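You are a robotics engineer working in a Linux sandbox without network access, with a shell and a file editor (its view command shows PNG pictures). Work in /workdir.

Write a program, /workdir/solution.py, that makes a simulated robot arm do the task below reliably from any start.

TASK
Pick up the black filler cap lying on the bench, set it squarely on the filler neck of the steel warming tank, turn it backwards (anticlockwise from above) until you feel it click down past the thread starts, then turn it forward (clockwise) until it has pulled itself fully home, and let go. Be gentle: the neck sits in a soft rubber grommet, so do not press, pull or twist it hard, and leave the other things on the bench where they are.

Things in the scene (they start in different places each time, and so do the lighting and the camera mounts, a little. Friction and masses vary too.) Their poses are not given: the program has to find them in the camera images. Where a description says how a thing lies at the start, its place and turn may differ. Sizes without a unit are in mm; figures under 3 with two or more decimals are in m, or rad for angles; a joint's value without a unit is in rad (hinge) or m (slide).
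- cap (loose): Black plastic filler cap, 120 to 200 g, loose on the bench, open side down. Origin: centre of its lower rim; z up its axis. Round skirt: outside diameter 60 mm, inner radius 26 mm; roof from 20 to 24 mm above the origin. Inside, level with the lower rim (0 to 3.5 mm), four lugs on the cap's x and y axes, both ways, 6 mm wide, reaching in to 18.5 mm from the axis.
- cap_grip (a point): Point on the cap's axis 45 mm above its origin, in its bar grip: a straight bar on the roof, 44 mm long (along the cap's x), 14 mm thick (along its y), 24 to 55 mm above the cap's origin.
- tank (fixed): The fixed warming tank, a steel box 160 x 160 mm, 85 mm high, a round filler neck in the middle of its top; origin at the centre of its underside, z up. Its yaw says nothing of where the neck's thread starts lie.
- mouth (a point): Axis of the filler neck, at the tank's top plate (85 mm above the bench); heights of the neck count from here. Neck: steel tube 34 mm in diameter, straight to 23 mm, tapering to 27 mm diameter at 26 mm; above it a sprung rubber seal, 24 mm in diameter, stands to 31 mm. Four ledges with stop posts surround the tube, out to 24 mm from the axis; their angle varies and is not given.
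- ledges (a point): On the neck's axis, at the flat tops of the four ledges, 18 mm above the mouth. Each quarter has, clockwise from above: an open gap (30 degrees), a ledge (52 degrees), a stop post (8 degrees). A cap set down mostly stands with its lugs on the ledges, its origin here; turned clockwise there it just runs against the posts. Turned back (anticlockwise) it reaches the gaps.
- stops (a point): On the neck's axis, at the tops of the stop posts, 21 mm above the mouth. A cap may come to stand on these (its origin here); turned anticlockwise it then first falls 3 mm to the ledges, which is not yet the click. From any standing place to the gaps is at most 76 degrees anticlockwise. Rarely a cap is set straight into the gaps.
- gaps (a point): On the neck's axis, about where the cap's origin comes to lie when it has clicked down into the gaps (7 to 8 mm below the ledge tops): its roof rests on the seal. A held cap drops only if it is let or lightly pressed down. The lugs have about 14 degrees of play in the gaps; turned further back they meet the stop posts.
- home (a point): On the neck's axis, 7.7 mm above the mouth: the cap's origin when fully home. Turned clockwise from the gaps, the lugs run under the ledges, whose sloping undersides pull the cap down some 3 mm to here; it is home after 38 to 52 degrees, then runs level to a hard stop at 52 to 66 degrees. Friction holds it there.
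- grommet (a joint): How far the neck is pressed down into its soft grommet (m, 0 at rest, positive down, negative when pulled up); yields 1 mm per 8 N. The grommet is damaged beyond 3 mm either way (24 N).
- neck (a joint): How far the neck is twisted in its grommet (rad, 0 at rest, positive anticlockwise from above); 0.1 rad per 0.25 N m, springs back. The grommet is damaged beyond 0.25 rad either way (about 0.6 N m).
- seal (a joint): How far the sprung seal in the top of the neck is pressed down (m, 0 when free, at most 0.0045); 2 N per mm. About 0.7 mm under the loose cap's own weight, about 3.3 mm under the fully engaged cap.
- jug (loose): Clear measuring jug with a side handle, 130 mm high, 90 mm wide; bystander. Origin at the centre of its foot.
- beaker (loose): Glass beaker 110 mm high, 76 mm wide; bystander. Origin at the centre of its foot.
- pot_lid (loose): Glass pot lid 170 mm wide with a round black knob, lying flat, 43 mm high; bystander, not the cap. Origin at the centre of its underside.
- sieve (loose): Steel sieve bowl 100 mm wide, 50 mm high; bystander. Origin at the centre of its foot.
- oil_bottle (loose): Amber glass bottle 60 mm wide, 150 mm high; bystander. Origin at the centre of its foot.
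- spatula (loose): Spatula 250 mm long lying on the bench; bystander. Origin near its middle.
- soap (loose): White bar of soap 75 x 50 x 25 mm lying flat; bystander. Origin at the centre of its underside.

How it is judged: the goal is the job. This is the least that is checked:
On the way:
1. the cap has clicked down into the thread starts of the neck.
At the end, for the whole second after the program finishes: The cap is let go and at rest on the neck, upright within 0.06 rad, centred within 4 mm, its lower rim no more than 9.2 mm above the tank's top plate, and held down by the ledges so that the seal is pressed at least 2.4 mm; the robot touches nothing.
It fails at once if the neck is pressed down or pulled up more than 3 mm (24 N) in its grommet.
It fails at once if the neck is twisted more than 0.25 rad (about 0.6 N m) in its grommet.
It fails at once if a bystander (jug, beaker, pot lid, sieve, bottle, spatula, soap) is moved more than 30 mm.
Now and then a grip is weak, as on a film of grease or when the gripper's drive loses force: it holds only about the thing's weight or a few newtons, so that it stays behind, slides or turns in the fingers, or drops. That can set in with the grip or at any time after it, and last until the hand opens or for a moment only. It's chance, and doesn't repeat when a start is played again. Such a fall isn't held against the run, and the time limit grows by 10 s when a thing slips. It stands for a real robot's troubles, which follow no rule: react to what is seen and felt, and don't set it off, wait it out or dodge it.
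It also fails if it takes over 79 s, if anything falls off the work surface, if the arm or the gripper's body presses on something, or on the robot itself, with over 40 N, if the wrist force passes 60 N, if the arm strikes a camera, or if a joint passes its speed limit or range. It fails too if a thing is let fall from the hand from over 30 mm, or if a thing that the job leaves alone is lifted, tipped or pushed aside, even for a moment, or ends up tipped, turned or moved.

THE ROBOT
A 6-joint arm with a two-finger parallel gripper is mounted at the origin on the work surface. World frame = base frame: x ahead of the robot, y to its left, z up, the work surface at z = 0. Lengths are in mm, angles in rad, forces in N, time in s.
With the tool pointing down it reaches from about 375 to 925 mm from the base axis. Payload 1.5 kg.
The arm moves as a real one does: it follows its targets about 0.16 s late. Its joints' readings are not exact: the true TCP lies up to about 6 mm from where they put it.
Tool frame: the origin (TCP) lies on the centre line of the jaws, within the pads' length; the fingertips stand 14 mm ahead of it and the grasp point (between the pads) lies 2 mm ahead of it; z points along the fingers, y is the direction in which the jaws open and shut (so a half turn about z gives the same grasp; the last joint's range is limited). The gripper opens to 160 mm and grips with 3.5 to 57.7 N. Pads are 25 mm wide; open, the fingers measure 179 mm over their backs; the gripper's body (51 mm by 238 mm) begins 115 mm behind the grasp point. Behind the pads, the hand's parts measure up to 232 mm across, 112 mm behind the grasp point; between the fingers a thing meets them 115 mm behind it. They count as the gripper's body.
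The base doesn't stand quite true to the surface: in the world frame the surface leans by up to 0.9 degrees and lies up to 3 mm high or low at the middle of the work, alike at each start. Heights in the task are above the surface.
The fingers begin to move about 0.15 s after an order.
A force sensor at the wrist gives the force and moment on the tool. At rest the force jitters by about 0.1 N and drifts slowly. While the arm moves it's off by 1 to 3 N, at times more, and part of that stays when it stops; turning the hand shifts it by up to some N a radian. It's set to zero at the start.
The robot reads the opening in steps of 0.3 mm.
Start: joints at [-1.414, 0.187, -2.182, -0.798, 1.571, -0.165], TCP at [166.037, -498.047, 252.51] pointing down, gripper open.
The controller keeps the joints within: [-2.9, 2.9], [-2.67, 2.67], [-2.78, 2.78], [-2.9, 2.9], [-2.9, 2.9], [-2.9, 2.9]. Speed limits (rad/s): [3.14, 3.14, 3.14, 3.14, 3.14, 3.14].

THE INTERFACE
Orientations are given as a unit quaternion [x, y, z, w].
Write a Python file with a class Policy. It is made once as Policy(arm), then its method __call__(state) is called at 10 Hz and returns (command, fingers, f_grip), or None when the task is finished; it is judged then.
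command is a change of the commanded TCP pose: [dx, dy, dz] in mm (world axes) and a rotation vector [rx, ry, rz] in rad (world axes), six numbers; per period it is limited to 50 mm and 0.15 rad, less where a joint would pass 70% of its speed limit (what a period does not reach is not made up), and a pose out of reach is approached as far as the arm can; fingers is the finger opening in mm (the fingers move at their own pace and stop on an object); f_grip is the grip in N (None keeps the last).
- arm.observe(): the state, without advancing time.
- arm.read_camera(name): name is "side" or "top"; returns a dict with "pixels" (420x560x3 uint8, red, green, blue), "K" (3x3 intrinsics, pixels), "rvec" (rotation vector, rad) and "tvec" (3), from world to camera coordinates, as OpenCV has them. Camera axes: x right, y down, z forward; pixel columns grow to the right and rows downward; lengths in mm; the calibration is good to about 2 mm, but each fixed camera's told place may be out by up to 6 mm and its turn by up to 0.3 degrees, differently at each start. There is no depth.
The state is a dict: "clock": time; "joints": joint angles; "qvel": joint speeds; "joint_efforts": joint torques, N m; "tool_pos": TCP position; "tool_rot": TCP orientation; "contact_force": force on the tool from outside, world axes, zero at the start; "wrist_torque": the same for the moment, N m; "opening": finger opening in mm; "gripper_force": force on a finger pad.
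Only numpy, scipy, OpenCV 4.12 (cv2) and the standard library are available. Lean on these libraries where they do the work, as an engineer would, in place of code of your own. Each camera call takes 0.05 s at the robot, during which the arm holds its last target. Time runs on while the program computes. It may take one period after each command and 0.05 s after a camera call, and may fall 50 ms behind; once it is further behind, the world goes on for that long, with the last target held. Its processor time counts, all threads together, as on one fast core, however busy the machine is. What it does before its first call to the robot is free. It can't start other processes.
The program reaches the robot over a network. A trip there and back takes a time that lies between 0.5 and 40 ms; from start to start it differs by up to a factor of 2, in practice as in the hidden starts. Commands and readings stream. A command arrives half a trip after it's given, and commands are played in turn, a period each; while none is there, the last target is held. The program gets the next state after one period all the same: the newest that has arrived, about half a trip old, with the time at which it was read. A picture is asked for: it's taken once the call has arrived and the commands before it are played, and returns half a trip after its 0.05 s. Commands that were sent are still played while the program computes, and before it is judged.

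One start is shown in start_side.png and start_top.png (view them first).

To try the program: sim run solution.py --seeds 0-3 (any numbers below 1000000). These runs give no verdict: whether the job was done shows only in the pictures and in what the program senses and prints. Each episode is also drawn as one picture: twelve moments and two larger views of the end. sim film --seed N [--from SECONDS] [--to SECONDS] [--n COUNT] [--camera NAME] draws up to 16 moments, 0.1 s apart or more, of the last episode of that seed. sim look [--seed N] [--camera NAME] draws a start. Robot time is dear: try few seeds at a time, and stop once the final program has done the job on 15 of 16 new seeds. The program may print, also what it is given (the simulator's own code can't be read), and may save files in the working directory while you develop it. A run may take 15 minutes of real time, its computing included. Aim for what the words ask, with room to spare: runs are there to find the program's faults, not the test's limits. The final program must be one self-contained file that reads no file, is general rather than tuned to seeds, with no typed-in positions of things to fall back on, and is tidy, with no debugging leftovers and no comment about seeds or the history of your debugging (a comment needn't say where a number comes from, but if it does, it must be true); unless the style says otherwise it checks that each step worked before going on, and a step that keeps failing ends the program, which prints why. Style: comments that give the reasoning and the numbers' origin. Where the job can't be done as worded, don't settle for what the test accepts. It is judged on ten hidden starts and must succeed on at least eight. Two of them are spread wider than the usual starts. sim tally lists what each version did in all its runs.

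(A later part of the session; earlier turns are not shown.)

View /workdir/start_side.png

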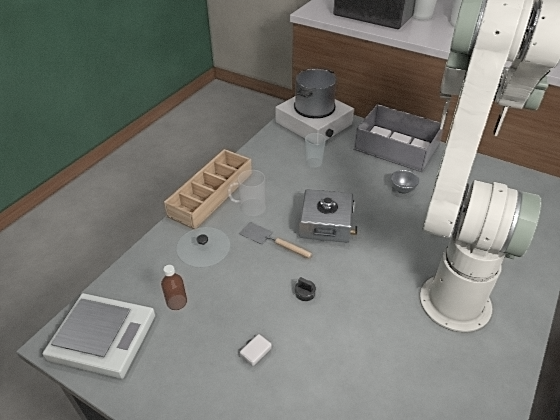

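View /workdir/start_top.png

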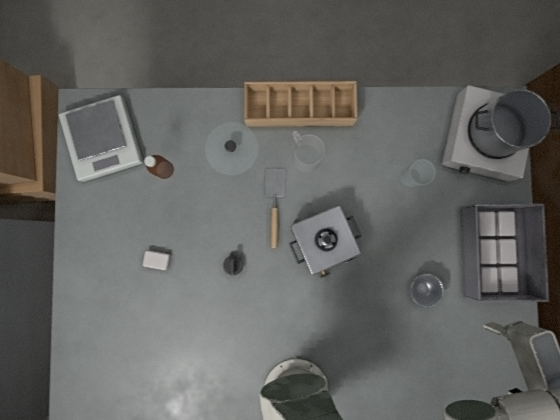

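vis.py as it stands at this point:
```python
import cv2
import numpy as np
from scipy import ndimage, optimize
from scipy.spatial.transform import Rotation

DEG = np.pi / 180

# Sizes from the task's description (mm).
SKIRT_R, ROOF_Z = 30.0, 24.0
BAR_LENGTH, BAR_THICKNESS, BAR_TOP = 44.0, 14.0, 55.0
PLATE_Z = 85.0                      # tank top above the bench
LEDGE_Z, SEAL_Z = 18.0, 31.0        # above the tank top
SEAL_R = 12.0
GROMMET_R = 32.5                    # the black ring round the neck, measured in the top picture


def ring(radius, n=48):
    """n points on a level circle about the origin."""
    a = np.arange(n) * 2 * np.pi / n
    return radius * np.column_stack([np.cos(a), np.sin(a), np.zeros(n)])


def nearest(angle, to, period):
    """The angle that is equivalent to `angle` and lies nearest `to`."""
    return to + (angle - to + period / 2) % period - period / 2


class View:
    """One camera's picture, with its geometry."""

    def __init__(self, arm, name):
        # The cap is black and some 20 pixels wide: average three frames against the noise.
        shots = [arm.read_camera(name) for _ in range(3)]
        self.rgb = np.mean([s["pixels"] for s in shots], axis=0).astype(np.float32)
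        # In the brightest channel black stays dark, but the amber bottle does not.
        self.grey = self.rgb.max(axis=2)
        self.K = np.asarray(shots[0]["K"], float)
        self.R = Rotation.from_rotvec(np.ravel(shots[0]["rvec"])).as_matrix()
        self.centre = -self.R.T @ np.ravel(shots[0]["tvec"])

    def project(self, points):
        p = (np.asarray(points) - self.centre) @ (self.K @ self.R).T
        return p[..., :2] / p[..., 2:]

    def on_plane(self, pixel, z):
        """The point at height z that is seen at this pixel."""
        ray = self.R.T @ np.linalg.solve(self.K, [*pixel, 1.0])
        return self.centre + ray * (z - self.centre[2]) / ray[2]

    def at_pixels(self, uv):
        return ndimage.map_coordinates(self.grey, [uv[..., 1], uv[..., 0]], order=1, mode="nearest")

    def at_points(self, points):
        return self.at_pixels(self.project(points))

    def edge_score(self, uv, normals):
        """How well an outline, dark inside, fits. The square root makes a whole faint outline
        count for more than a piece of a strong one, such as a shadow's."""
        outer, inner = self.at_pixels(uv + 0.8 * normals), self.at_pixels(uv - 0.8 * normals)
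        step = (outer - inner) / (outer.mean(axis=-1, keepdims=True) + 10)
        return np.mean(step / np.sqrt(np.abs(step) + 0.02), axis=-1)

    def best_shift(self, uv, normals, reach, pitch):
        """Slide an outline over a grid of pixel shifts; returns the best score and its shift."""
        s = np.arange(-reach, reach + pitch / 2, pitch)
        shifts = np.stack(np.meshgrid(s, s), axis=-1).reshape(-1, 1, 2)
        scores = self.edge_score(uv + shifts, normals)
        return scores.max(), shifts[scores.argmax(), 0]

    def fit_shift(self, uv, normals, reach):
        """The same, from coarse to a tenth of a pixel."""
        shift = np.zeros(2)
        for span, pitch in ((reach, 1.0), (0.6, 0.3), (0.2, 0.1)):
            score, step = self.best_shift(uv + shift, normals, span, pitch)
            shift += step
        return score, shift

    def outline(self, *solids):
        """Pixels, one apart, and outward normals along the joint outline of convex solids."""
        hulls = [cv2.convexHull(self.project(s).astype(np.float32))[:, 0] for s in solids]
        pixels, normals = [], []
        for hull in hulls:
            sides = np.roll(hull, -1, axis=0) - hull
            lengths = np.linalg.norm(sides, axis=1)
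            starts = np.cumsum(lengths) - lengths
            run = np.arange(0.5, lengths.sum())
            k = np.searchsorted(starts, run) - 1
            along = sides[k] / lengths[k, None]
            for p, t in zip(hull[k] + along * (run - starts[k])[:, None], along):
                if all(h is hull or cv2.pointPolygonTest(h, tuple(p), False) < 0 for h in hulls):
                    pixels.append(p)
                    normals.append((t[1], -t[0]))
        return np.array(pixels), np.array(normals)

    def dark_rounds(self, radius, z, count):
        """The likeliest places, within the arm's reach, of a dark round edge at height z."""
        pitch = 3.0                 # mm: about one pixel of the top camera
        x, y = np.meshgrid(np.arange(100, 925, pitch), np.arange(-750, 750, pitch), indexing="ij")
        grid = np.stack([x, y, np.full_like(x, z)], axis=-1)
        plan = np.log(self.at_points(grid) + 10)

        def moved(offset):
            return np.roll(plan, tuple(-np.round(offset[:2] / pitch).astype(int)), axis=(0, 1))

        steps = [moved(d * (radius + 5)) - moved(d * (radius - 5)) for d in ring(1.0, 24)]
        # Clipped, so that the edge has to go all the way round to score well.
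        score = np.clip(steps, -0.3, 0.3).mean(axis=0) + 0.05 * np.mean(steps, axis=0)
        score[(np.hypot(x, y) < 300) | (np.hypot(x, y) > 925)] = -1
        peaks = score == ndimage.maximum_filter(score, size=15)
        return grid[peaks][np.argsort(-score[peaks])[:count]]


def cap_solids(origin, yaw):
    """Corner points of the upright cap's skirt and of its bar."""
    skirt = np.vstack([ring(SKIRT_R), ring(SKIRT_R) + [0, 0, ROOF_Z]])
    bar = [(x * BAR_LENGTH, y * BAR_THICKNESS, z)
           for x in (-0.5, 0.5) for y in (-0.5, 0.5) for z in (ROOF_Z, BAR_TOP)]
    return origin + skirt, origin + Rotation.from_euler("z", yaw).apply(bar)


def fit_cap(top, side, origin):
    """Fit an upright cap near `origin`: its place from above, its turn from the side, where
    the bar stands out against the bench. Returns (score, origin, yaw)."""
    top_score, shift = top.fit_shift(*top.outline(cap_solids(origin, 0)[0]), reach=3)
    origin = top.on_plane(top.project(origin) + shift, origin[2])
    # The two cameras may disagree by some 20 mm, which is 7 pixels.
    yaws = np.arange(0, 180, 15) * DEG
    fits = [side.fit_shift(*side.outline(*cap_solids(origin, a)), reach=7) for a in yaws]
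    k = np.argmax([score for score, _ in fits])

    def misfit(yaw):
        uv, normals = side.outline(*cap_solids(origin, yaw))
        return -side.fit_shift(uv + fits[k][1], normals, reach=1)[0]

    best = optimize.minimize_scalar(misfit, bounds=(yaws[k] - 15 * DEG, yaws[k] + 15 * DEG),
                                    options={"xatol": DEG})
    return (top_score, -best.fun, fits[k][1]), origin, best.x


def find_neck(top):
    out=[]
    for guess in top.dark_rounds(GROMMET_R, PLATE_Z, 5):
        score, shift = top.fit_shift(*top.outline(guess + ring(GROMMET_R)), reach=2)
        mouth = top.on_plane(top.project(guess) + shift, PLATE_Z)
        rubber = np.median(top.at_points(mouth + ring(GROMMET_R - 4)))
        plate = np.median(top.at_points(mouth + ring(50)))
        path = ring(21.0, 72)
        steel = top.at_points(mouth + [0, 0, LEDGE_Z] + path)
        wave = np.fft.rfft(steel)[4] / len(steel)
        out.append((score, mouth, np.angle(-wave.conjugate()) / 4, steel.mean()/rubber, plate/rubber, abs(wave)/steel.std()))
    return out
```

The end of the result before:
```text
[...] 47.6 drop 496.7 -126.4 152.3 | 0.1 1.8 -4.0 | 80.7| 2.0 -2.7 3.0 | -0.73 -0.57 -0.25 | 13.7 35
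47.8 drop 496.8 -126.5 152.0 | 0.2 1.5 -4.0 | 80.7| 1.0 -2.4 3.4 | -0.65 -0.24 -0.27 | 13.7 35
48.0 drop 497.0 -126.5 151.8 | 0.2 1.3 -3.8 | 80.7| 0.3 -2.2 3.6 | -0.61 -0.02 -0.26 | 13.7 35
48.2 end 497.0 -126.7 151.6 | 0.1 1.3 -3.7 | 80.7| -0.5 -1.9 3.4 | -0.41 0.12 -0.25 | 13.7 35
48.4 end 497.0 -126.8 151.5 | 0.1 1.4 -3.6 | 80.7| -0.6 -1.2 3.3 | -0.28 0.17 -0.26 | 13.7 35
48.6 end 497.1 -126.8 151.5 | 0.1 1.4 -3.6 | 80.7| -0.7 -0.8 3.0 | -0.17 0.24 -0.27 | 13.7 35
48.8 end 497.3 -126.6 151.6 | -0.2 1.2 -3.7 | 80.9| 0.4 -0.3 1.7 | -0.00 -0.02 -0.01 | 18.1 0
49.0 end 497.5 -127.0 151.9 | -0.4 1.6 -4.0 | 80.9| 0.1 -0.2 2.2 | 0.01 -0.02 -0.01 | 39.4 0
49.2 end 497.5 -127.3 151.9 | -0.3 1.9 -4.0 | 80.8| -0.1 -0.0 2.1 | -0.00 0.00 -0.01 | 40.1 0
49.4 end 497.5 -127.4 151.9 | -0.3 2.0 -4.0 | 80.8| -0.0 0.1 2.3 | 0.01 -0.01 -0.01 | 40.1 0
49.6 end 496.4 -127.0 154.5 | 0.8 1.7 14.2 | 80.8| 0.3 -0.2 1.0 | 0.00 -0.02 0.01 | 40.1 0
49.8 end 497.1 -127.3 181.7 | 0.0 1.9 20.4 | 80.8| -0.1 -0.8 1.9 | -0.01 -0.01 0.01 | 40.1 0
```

```bash
cd /workdir; cp data/log.pkl data/log_e1.pkl; python3 - <<'E'
import pickle,cv2,numpy as np
P=pickle.load(open('data/log.pkl','rb'))[1]
t,s=P[2]
z=cv2.resize(s[140:245,252:392],None,fx=4,fy=4,interpolation=cv2.INTER_CUBIC)*1.4
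cv2.imwrite('z.png',np.vstack([np.hstack([t,s]),np.hstack([P[1][0],z])])[...,::-1].clip(0,255).astype(np.uint8))
E
```

View /workdir/z.png

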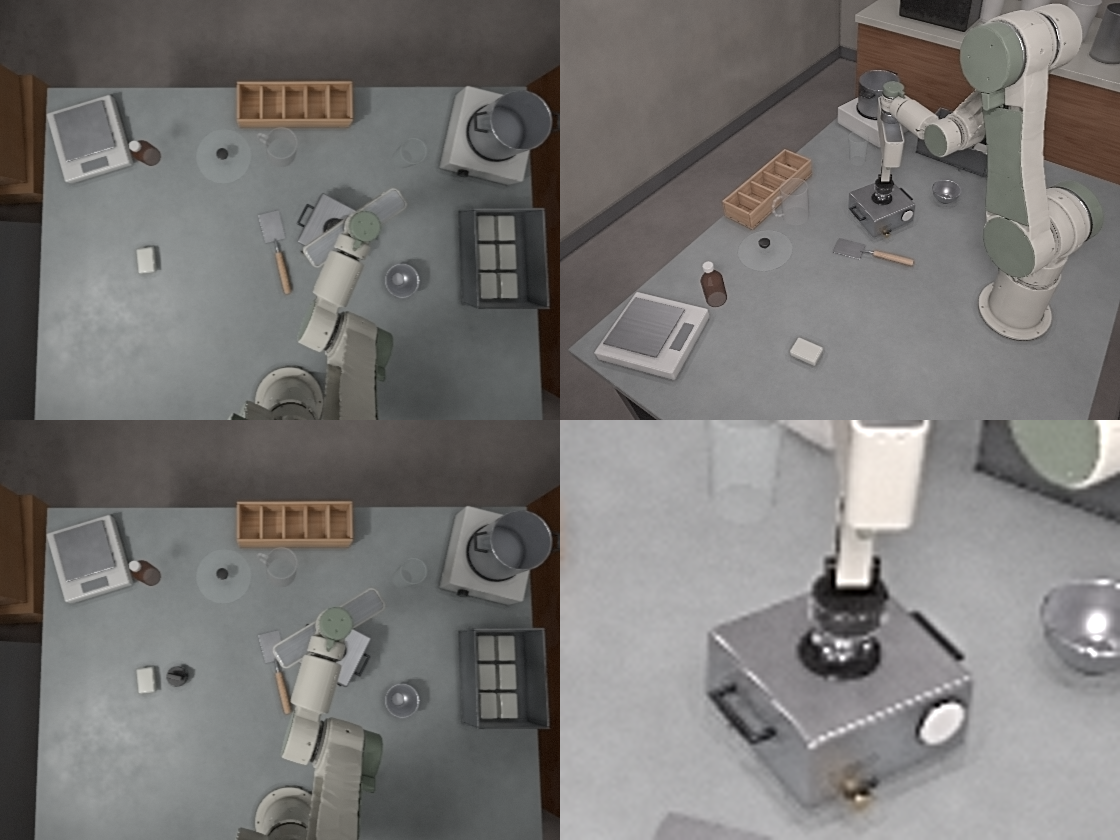

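```bash
cd /workdir; python3 - <<'E'
s=open('vis.py').read()
s=s[:s.index("def fit_cap")].replace("GROMMET_R = 32.5","GROMMET_R = 32.3")
s+='''def fit_cap(top, side, origin):
    """Fit an upright cap near `origin`: its place from above, its turn from the side, where
    the bar stands out against the bench. Returns (score, origin, yaw)."""
    top_score, shift = top.fit_shift(*top.outline(cap_solids(origin, 0)[0]), reach=3)
    origin = top.on_plane(top.project(origin) + shift, origin[2])
    # The two cameras may disagree by some 20 mm, which is 7 pixels.
    yaws = np.arange(0, 180, 15) * DEG
    fits = [side.fit_shift(*side.outline(*cap_solids(origin, a)), reach=7) for a in yaws]
    k = np.argmax([score for score, _ in fits])

    def misfit(yaw):
        uv, normals = side.outline(*cap_solids(origin, yaw))
        return -side.fit_shift(uv + fits[k][1], normals, reach=1)[0]

    best = optimize.minimize_scalar(misfit, bounds=(yaws[k] - 15 * DEG, yaws[k] + 15 * DEG),
                                    options={"xatol": DEG})
    return (top_score - 2 * best.fun) / 3, origin, best.x


def is_amber(top, place):
    u, v = np.round(top.project(place)).astype(int)
    red, _, blue = cv2.getRectSubPix(top.rgb, (9, 9), (float(u), float(v))).mean(axis=(0, 1))
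    return red > 1.3 * blue


def find_cap(top, side, heights):
    fits = [fit_cap(top, side, top.on_plane(top.project(spot), z + ROOF_Z / 2) - [0, 0, ROOF_Z / 2])
            for spot in top.dark_rounds(SKIRT_R, ROOF_Z / 2, 4) if not is_amber(top, spot)
            for z in heights]
    score, origin, yaw = max(fits, key=lambda fit: fit[0])
    if score < 0.45:
        raise Failure("no upright cap is to be seen")
    return origin, yaw


def find_neck(top):
    fits = [(*top.fit_shift(*top.outline(spot + ring(GROMMET_R)), reach=2), spot)
            for spot in top.dark_rounds(GROMMET_R, PLATE_Z, 5)]
    score, shift, spot = max(fits, key=lambda fit: fit[0])
    if score < 0.55:
        raise Failure("the tank's neck is not to be seen")
    mouth = top.on_plane(top.project(spot) + shift, PLATE_Z)
    steel = top.at_points(mouth + LEDGE_Z * UP + ring(21.0, 72))
    return mouth, np.angle(-np.fft.rfft(steel)[4].conjugate()) / 4


UP = np.array([0.0, 0.0, 1.0])
HOLD = ROOF_Z + 14.0
TRAVEL_Z = 195.0
PRESS = 3.5


class Failure(Exception):
    pass


def polar(pos, yaw):
    return np.array([np.hypot(pos[0], pos[1]), np.arctan2(pos[1], pos[0]), pos[2], yaw])


class Hand:
    def __init__(self, state):
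        self.offset = np.zeros((3, 6))
        self.samples = []
        self.update(state)
        self.target, self.target_yaw = self.pos.copy(), self.yaw
        self.fingers, self.grip = 80.0, 15.0
        self.give = np.zeros(3)

    def update(self, state):
        self.pos = np.array(state["tool_pos"], float)
        x, y, _ = Rotation.from_quat(state["tool_rot"]).apply([1, 0, 0])
        self.yaw = np.arctan2(y, x)
        self.opening, self.pad_force = state["opening"], state["gripper_force"]
        self.samples.append(np.r_[1, x, y, state["contact_force"], state["wrist_torque"]])

    def wrench(self, n=1):
        mean = np.mean(self.samples[-n:], axis=0)
        return mean[3:] - mean[:3] @ self.offset

    def step(self, shift=(0, 0, 0), turn=0.0):
        self.target = self.target + shift
        self.target_yaw += turn
        yield np.r_[shift, 0, 0, turn], self.fingers, self.grip

    def wait(self, periods):
        for _ in range(periods):
            yield from self.step()

    def tare(self):
        yield from self.wait(7)
        self.offset[0] += self.wrench(4)

    def move(self, pos, yaw=None, speed=250.0):
        yaw = self.target_yaw if yaw is None else yaw
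        a, b = polar(self.target, self.target_yaw), polar(pos, yaw)
        length = np.linalg.norm((b - a)[:3] * [1, max(a[0], b[0]), 1])
        n = int(np.ceil(10 * max(length / speed, abs(b[3] - a[3]) / 0.9, np.sqrt(length / 200))))
        for k in range(1, n + 1):
            r, azimuth, z, turn = a + (b - a) * (1 - np.cos(np.pi * k / n)) / 2
            yield from self.step([r * np.cos(azimuth), r * np.sin(azimuth), z] - self.target, turn - self.target_yaw)

    def to_height(self, z, speed=250.0):
        yield from self.move(np.r_[self.target[:2], z], speed=speed)

    def open(self, width):
        self.fingers = width
        for _ in range(20):
            yield from self.step()
            if self.opening > width - 2:
                return
        raise Failure("the fingers do not open")

    def close(self, force):
        self.fingers, self.grip = 0.0, force
        yield from self.wait(3)
        for _ in range(20):
            before = self.opening
            yield from self.step()
            if before - self.opening < 0.2:
                return

    def comply(self, press, turn=0.0):
        w = self.wrench()
        error = np.array([-w[4] / 0.275, w[3] / 0.275, w[2] - press])
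        shift = np.clip(error * [0.09, 0.09, 0.08], -0.5, 0.8)
        if w[2] < 1.0:
            shift[2] -= 0.2
        give = 0.1 * error * [1, 1, 0]
        shift, self.give = shift + give - self.give, give
        yield from self.step(shift, turn)


class Policy:
    def __init__(self, arm):
        self.arm = arm
        self.hand = None
        self.job = self.run()

    def __call__(self, state):
        if self.hand is None:
            self.hand = Hand(state)
        self.hand.update(state)
        try:
            return next(self.job, None)
        except Failure as why:
            print("Giving up:", why)
            return None

    def views(self):
        return View(self.arm, "top"), View(self.arm, "side")

    def touch_roof(self):
        hand = self.hand
        yield from hand.tare()
        for _ in range(60):
            yield from hand.step(-0.5 * UP)
            if hand.wrench()[2] > 1.5:
                break
        roof = hand.pos[2]
        yield from hand.to_height(roof + 0.8)
        yield from hand.wait(3)
        return roof

    def run(self):
        hand = self.hand
        top, side = self.views()
        cap, bar = find_cap(top, side, [0.0])
        mouth, gap = find_neck(top)
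        self.note(cap=cap, bar=bar, mouth=mouth, gap=gap, top=top, side=side)
        across = nearest(bar, 0.2, np.pi)
        along = nearest(across + np.pi / 2, 0.2, np.pi)
        yield from hand.move(cap + TRAVEL_Z * UP, along)
        yield from hand.to_height(85)
        yield from hand.wait(5)
        hand.target = hand.pos.copy()
        yield from hand.move(cap + 50 * UP, speed=50)
        self.tag = "pinch"
        yield from hand.close(10)
        print("ends", hand.opening)
        p1 = hand.pos
        yield from hand.open(72)
        yield from hand.move(hand.target, across)
        yield from hand.close(10)
        print("sides", hand.opening)
        p2 = hand.pos
        yield from hand.open(28)
        self.tag = "away"
        yield from hand.to_height(TRAVEL_Z)
        yield from hand.move(Rotation.from_euler("z", -0.7).apply(hand.target))
        top, side = self.views()
        seen, bar2 = find_cap(top, side, [0.0])
        self.note(seen=seen, p1=p1, p2=p2, top2=top, side2=side, across=across, bar2=bar2)
        aim = mouth + (p2 - seen) * [1, 1, 0]
        yield from hand.move(cap + TRAVEL_Z * UP)
        yield from hand.to_height(48)
        self.tag = "touch"
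        roof = yield from self.touch_roof()
        self.tag = "grasp"
        yield from hand.close(35)
        self.tag = "lift"
        yield from hand.to_height(TRAVEL_Z)
        gap = nearest(gap, 0.3, np.pi / 2)
        yield from hand.move(np.r_[aim[:2], TRAVEL_Z], gap + 12 * DEG)
        yield from hand.wait(5)
        top, side = self.views()
        self.note(top3=top, side3=side, p3=hand.pos, yaw3=hand.yaw, roof=roof, aim=aim)
        if hand.opening < 10:
            raise Failure("lost")
        first = len(hand.samples)
        self.tag = "sweep"
        yield from hand.move(np.r_[aim[:2], roof + PLATE_Z + SEAL_Z + 7], gap - 65 * DEG)
        yield from hand.move(hand.target, gap - 32 * DEG)
        yield from hand.wait(2)
        samples = np.array(hand.samples[first:])
        hand.offset = np.linalg.lstsq(samples[:, :3], samples[:, 3:], rcond=None)[0]
        hand.offset[:, 2] = 0
        yield from hand.tare()
        self.tag = "seat"
        trail = []
        for _ in range(120):
            yield from hand.comply(PRESS)
            trail.append(hand.pos)
            w = hand.wrench(8)
            if len(trail) > 8 and w[2] > 2.5 and np.hypot(w[3], w[4]) < 0.2 and np.linalg.norm(trail[-8] - trail[-1]) < 0.5:
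                break
        ledge = hand.pos[2]
        self.note(seat=hand.pos)
        print("roof", roof, "seat", hand.pos - aim - roof * UP)
        if ledge - roof - PLATE_Z > 24:
            raise Failure("perched")
        self.tag = "back"
        for _ in range(120):
            w = hand.wrench(2)
            turn = -DEG if w[5] < -0.12 else 1.3 * DEG if w[2] > 1.8 and ledge - hand.pos[2] < 5 else 0
            yield from hand.comply(PRESS, turn)
            if ledge - hand.pos[2] > 6 and hand.wrench(3)[2] > 2.5:
                break
        print("click", ledge - hand.pos[2], (hand.yaw - gap) / DEG)
        yield from self.devprobe()
        self.tag = "fwd"
        start = hand.yaw
        while hand.wrench(2)[5] < 0.2 and start - hand.yaw < 75 * DEG:
            yield from hand.comply(3.0, -(2 if start - hand.target_yaw < 46 * DEG else 0.7) * DEG)
        print("home", ledge - hand.pos[2], (start - hand.yaw) / DEG, (hand.yaw - gap) / DEG)
        self.tag = "rel"
        for _ in range(5):
            yield from hand.comply(2.0, DEG)
        yield from hand.wait(2)
        yield from hand.open(40)
        yield from hand.to_height(TRAVEL_Z)
'''
open('exp2.py','w').write(s+'''
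import pickle
Base=Policy
class Policy(Base):
    tag='';
    def __init__(s,arm): super().__init__(arm); s.log=[]; s.notes={}
    def note(s,**k): s.notes.update({a:(b.__dict__ if isinstance(b,View) else b) for a,b in k.items()})
    def devprobe(s):
        h=s.hand; s.tag='probe'; p0=h.target.copy(); yield from h.move(p0+3*UP); yield from h.wait(3); R=[]
        for d in Rotation.from_euler('z',h.yaw).apply([[1,0,0],[-1,0,0],[0,1,0],[0,-1,0]]):
            for k in range(20):
                w=h.wrench(); f=-w[4]/.275*d[0]+w[3]/.275*d[1]
                if f<-2 and k>2: break
                yield from h.step(.5*d)
            R.append(d*((h.pos-p0)@d)); yield from h.move(p0+3*UP)
        print('play',np.linalg.norm(R,axis=1).round(1)); c=p0+np.sum(R,0)/2; s.note(centre=c); print('err',(c-s.notes['aim'])[:2].round(1))
        yield from h.move(p0); yield from h.wait(3)
    def __call__(s,st):
        c=super().__call__(st); h=s.hand; w=h.wrench()
        s.log.append((s.tag,dict(st,contact_force=w[:3],wrist_torque=w[3:]),h.target.copy(),h.target_yaw))
        if c is None:
            n='/workdir/data/r_%d_%d.pkl'%tuple(abs(s.notes['mouth'][:2])); print(n); pickle.dump((s.log,s.notes),open(n,'wb'))
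        return c
''')
E
sim run exp2.py --seeds 1-3
```

```text
seed 1: ran (50.72 s, 0.19 s of it while the program computed)
  peaks (forces smoothed over 0.04 s; joint_speed as a share of its limit): {'wrist_N': 8.75, 'joint_speed': 0.44}
  printed:
    ends 43.884
    sides 13.991999999999999
    roof 32.76062956315309 seat [ 1.18984918  1.80502035 18.37738997]
    click 8.18191261014556 0.5000070373730591
    play [0.5 2.9 2.  1.4]
    err [0.5 3.5]
    home 10.101453930693808 65.12849949035807 -64.6655744414043
    /workdir/data/r_613_212.pkl
seed 2: ran (50.22 s, 0.19 s of it while the program computed)
  peaks (forces smoothed over 0.04 s; joint_speed as a share of its limit): {'wrist_N': 6.21, 'joint_speed': 0.44}
  printed:
    ends 43.884
    sides 13.991999999999999
    roof 33.27039400123381 seat [-0.15705204  3.34928921 17.20983119]
    click 8.224343296097345 -4.68844610498416
    play [2.3 1.4 2.2 1.4]
    err [1.  3.9]
    home 9.935411924665473 63.70615836517311 -68.43625715519636
    /workdir/data/r_418_169.pkl
seed 3: ran (51.41 s, 0.28 s of it while the program computed)
  peaks (forces smoothed over 0.04 s; joint_speed as a share of its limit): {'wrist_N': 5.93, 'joint_speed': 0.44}
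  printed:
    ends 43.884
    sides 13.991999999999999
    roof 33.25533179026594 seat [-0.41823337  2.57602131 17.47758692]
    click 8.293809940047254 5.702133383081171
    play [2.6 1.2 2.4 0.8]
    err [0.7 3.9]
    home 10.114516801694649 64.50362320939298 -58.80217322369033
    /workdir/data/r_556_279.pkl
seed 1 drawn, picture: /workdir/pics/film_17_1.png
seed 2 drawn, picture: /workdir/pics/film_17_2.png
seed 3 drawn, picture: /workdir/pics/film_17_3.png
3 run
```

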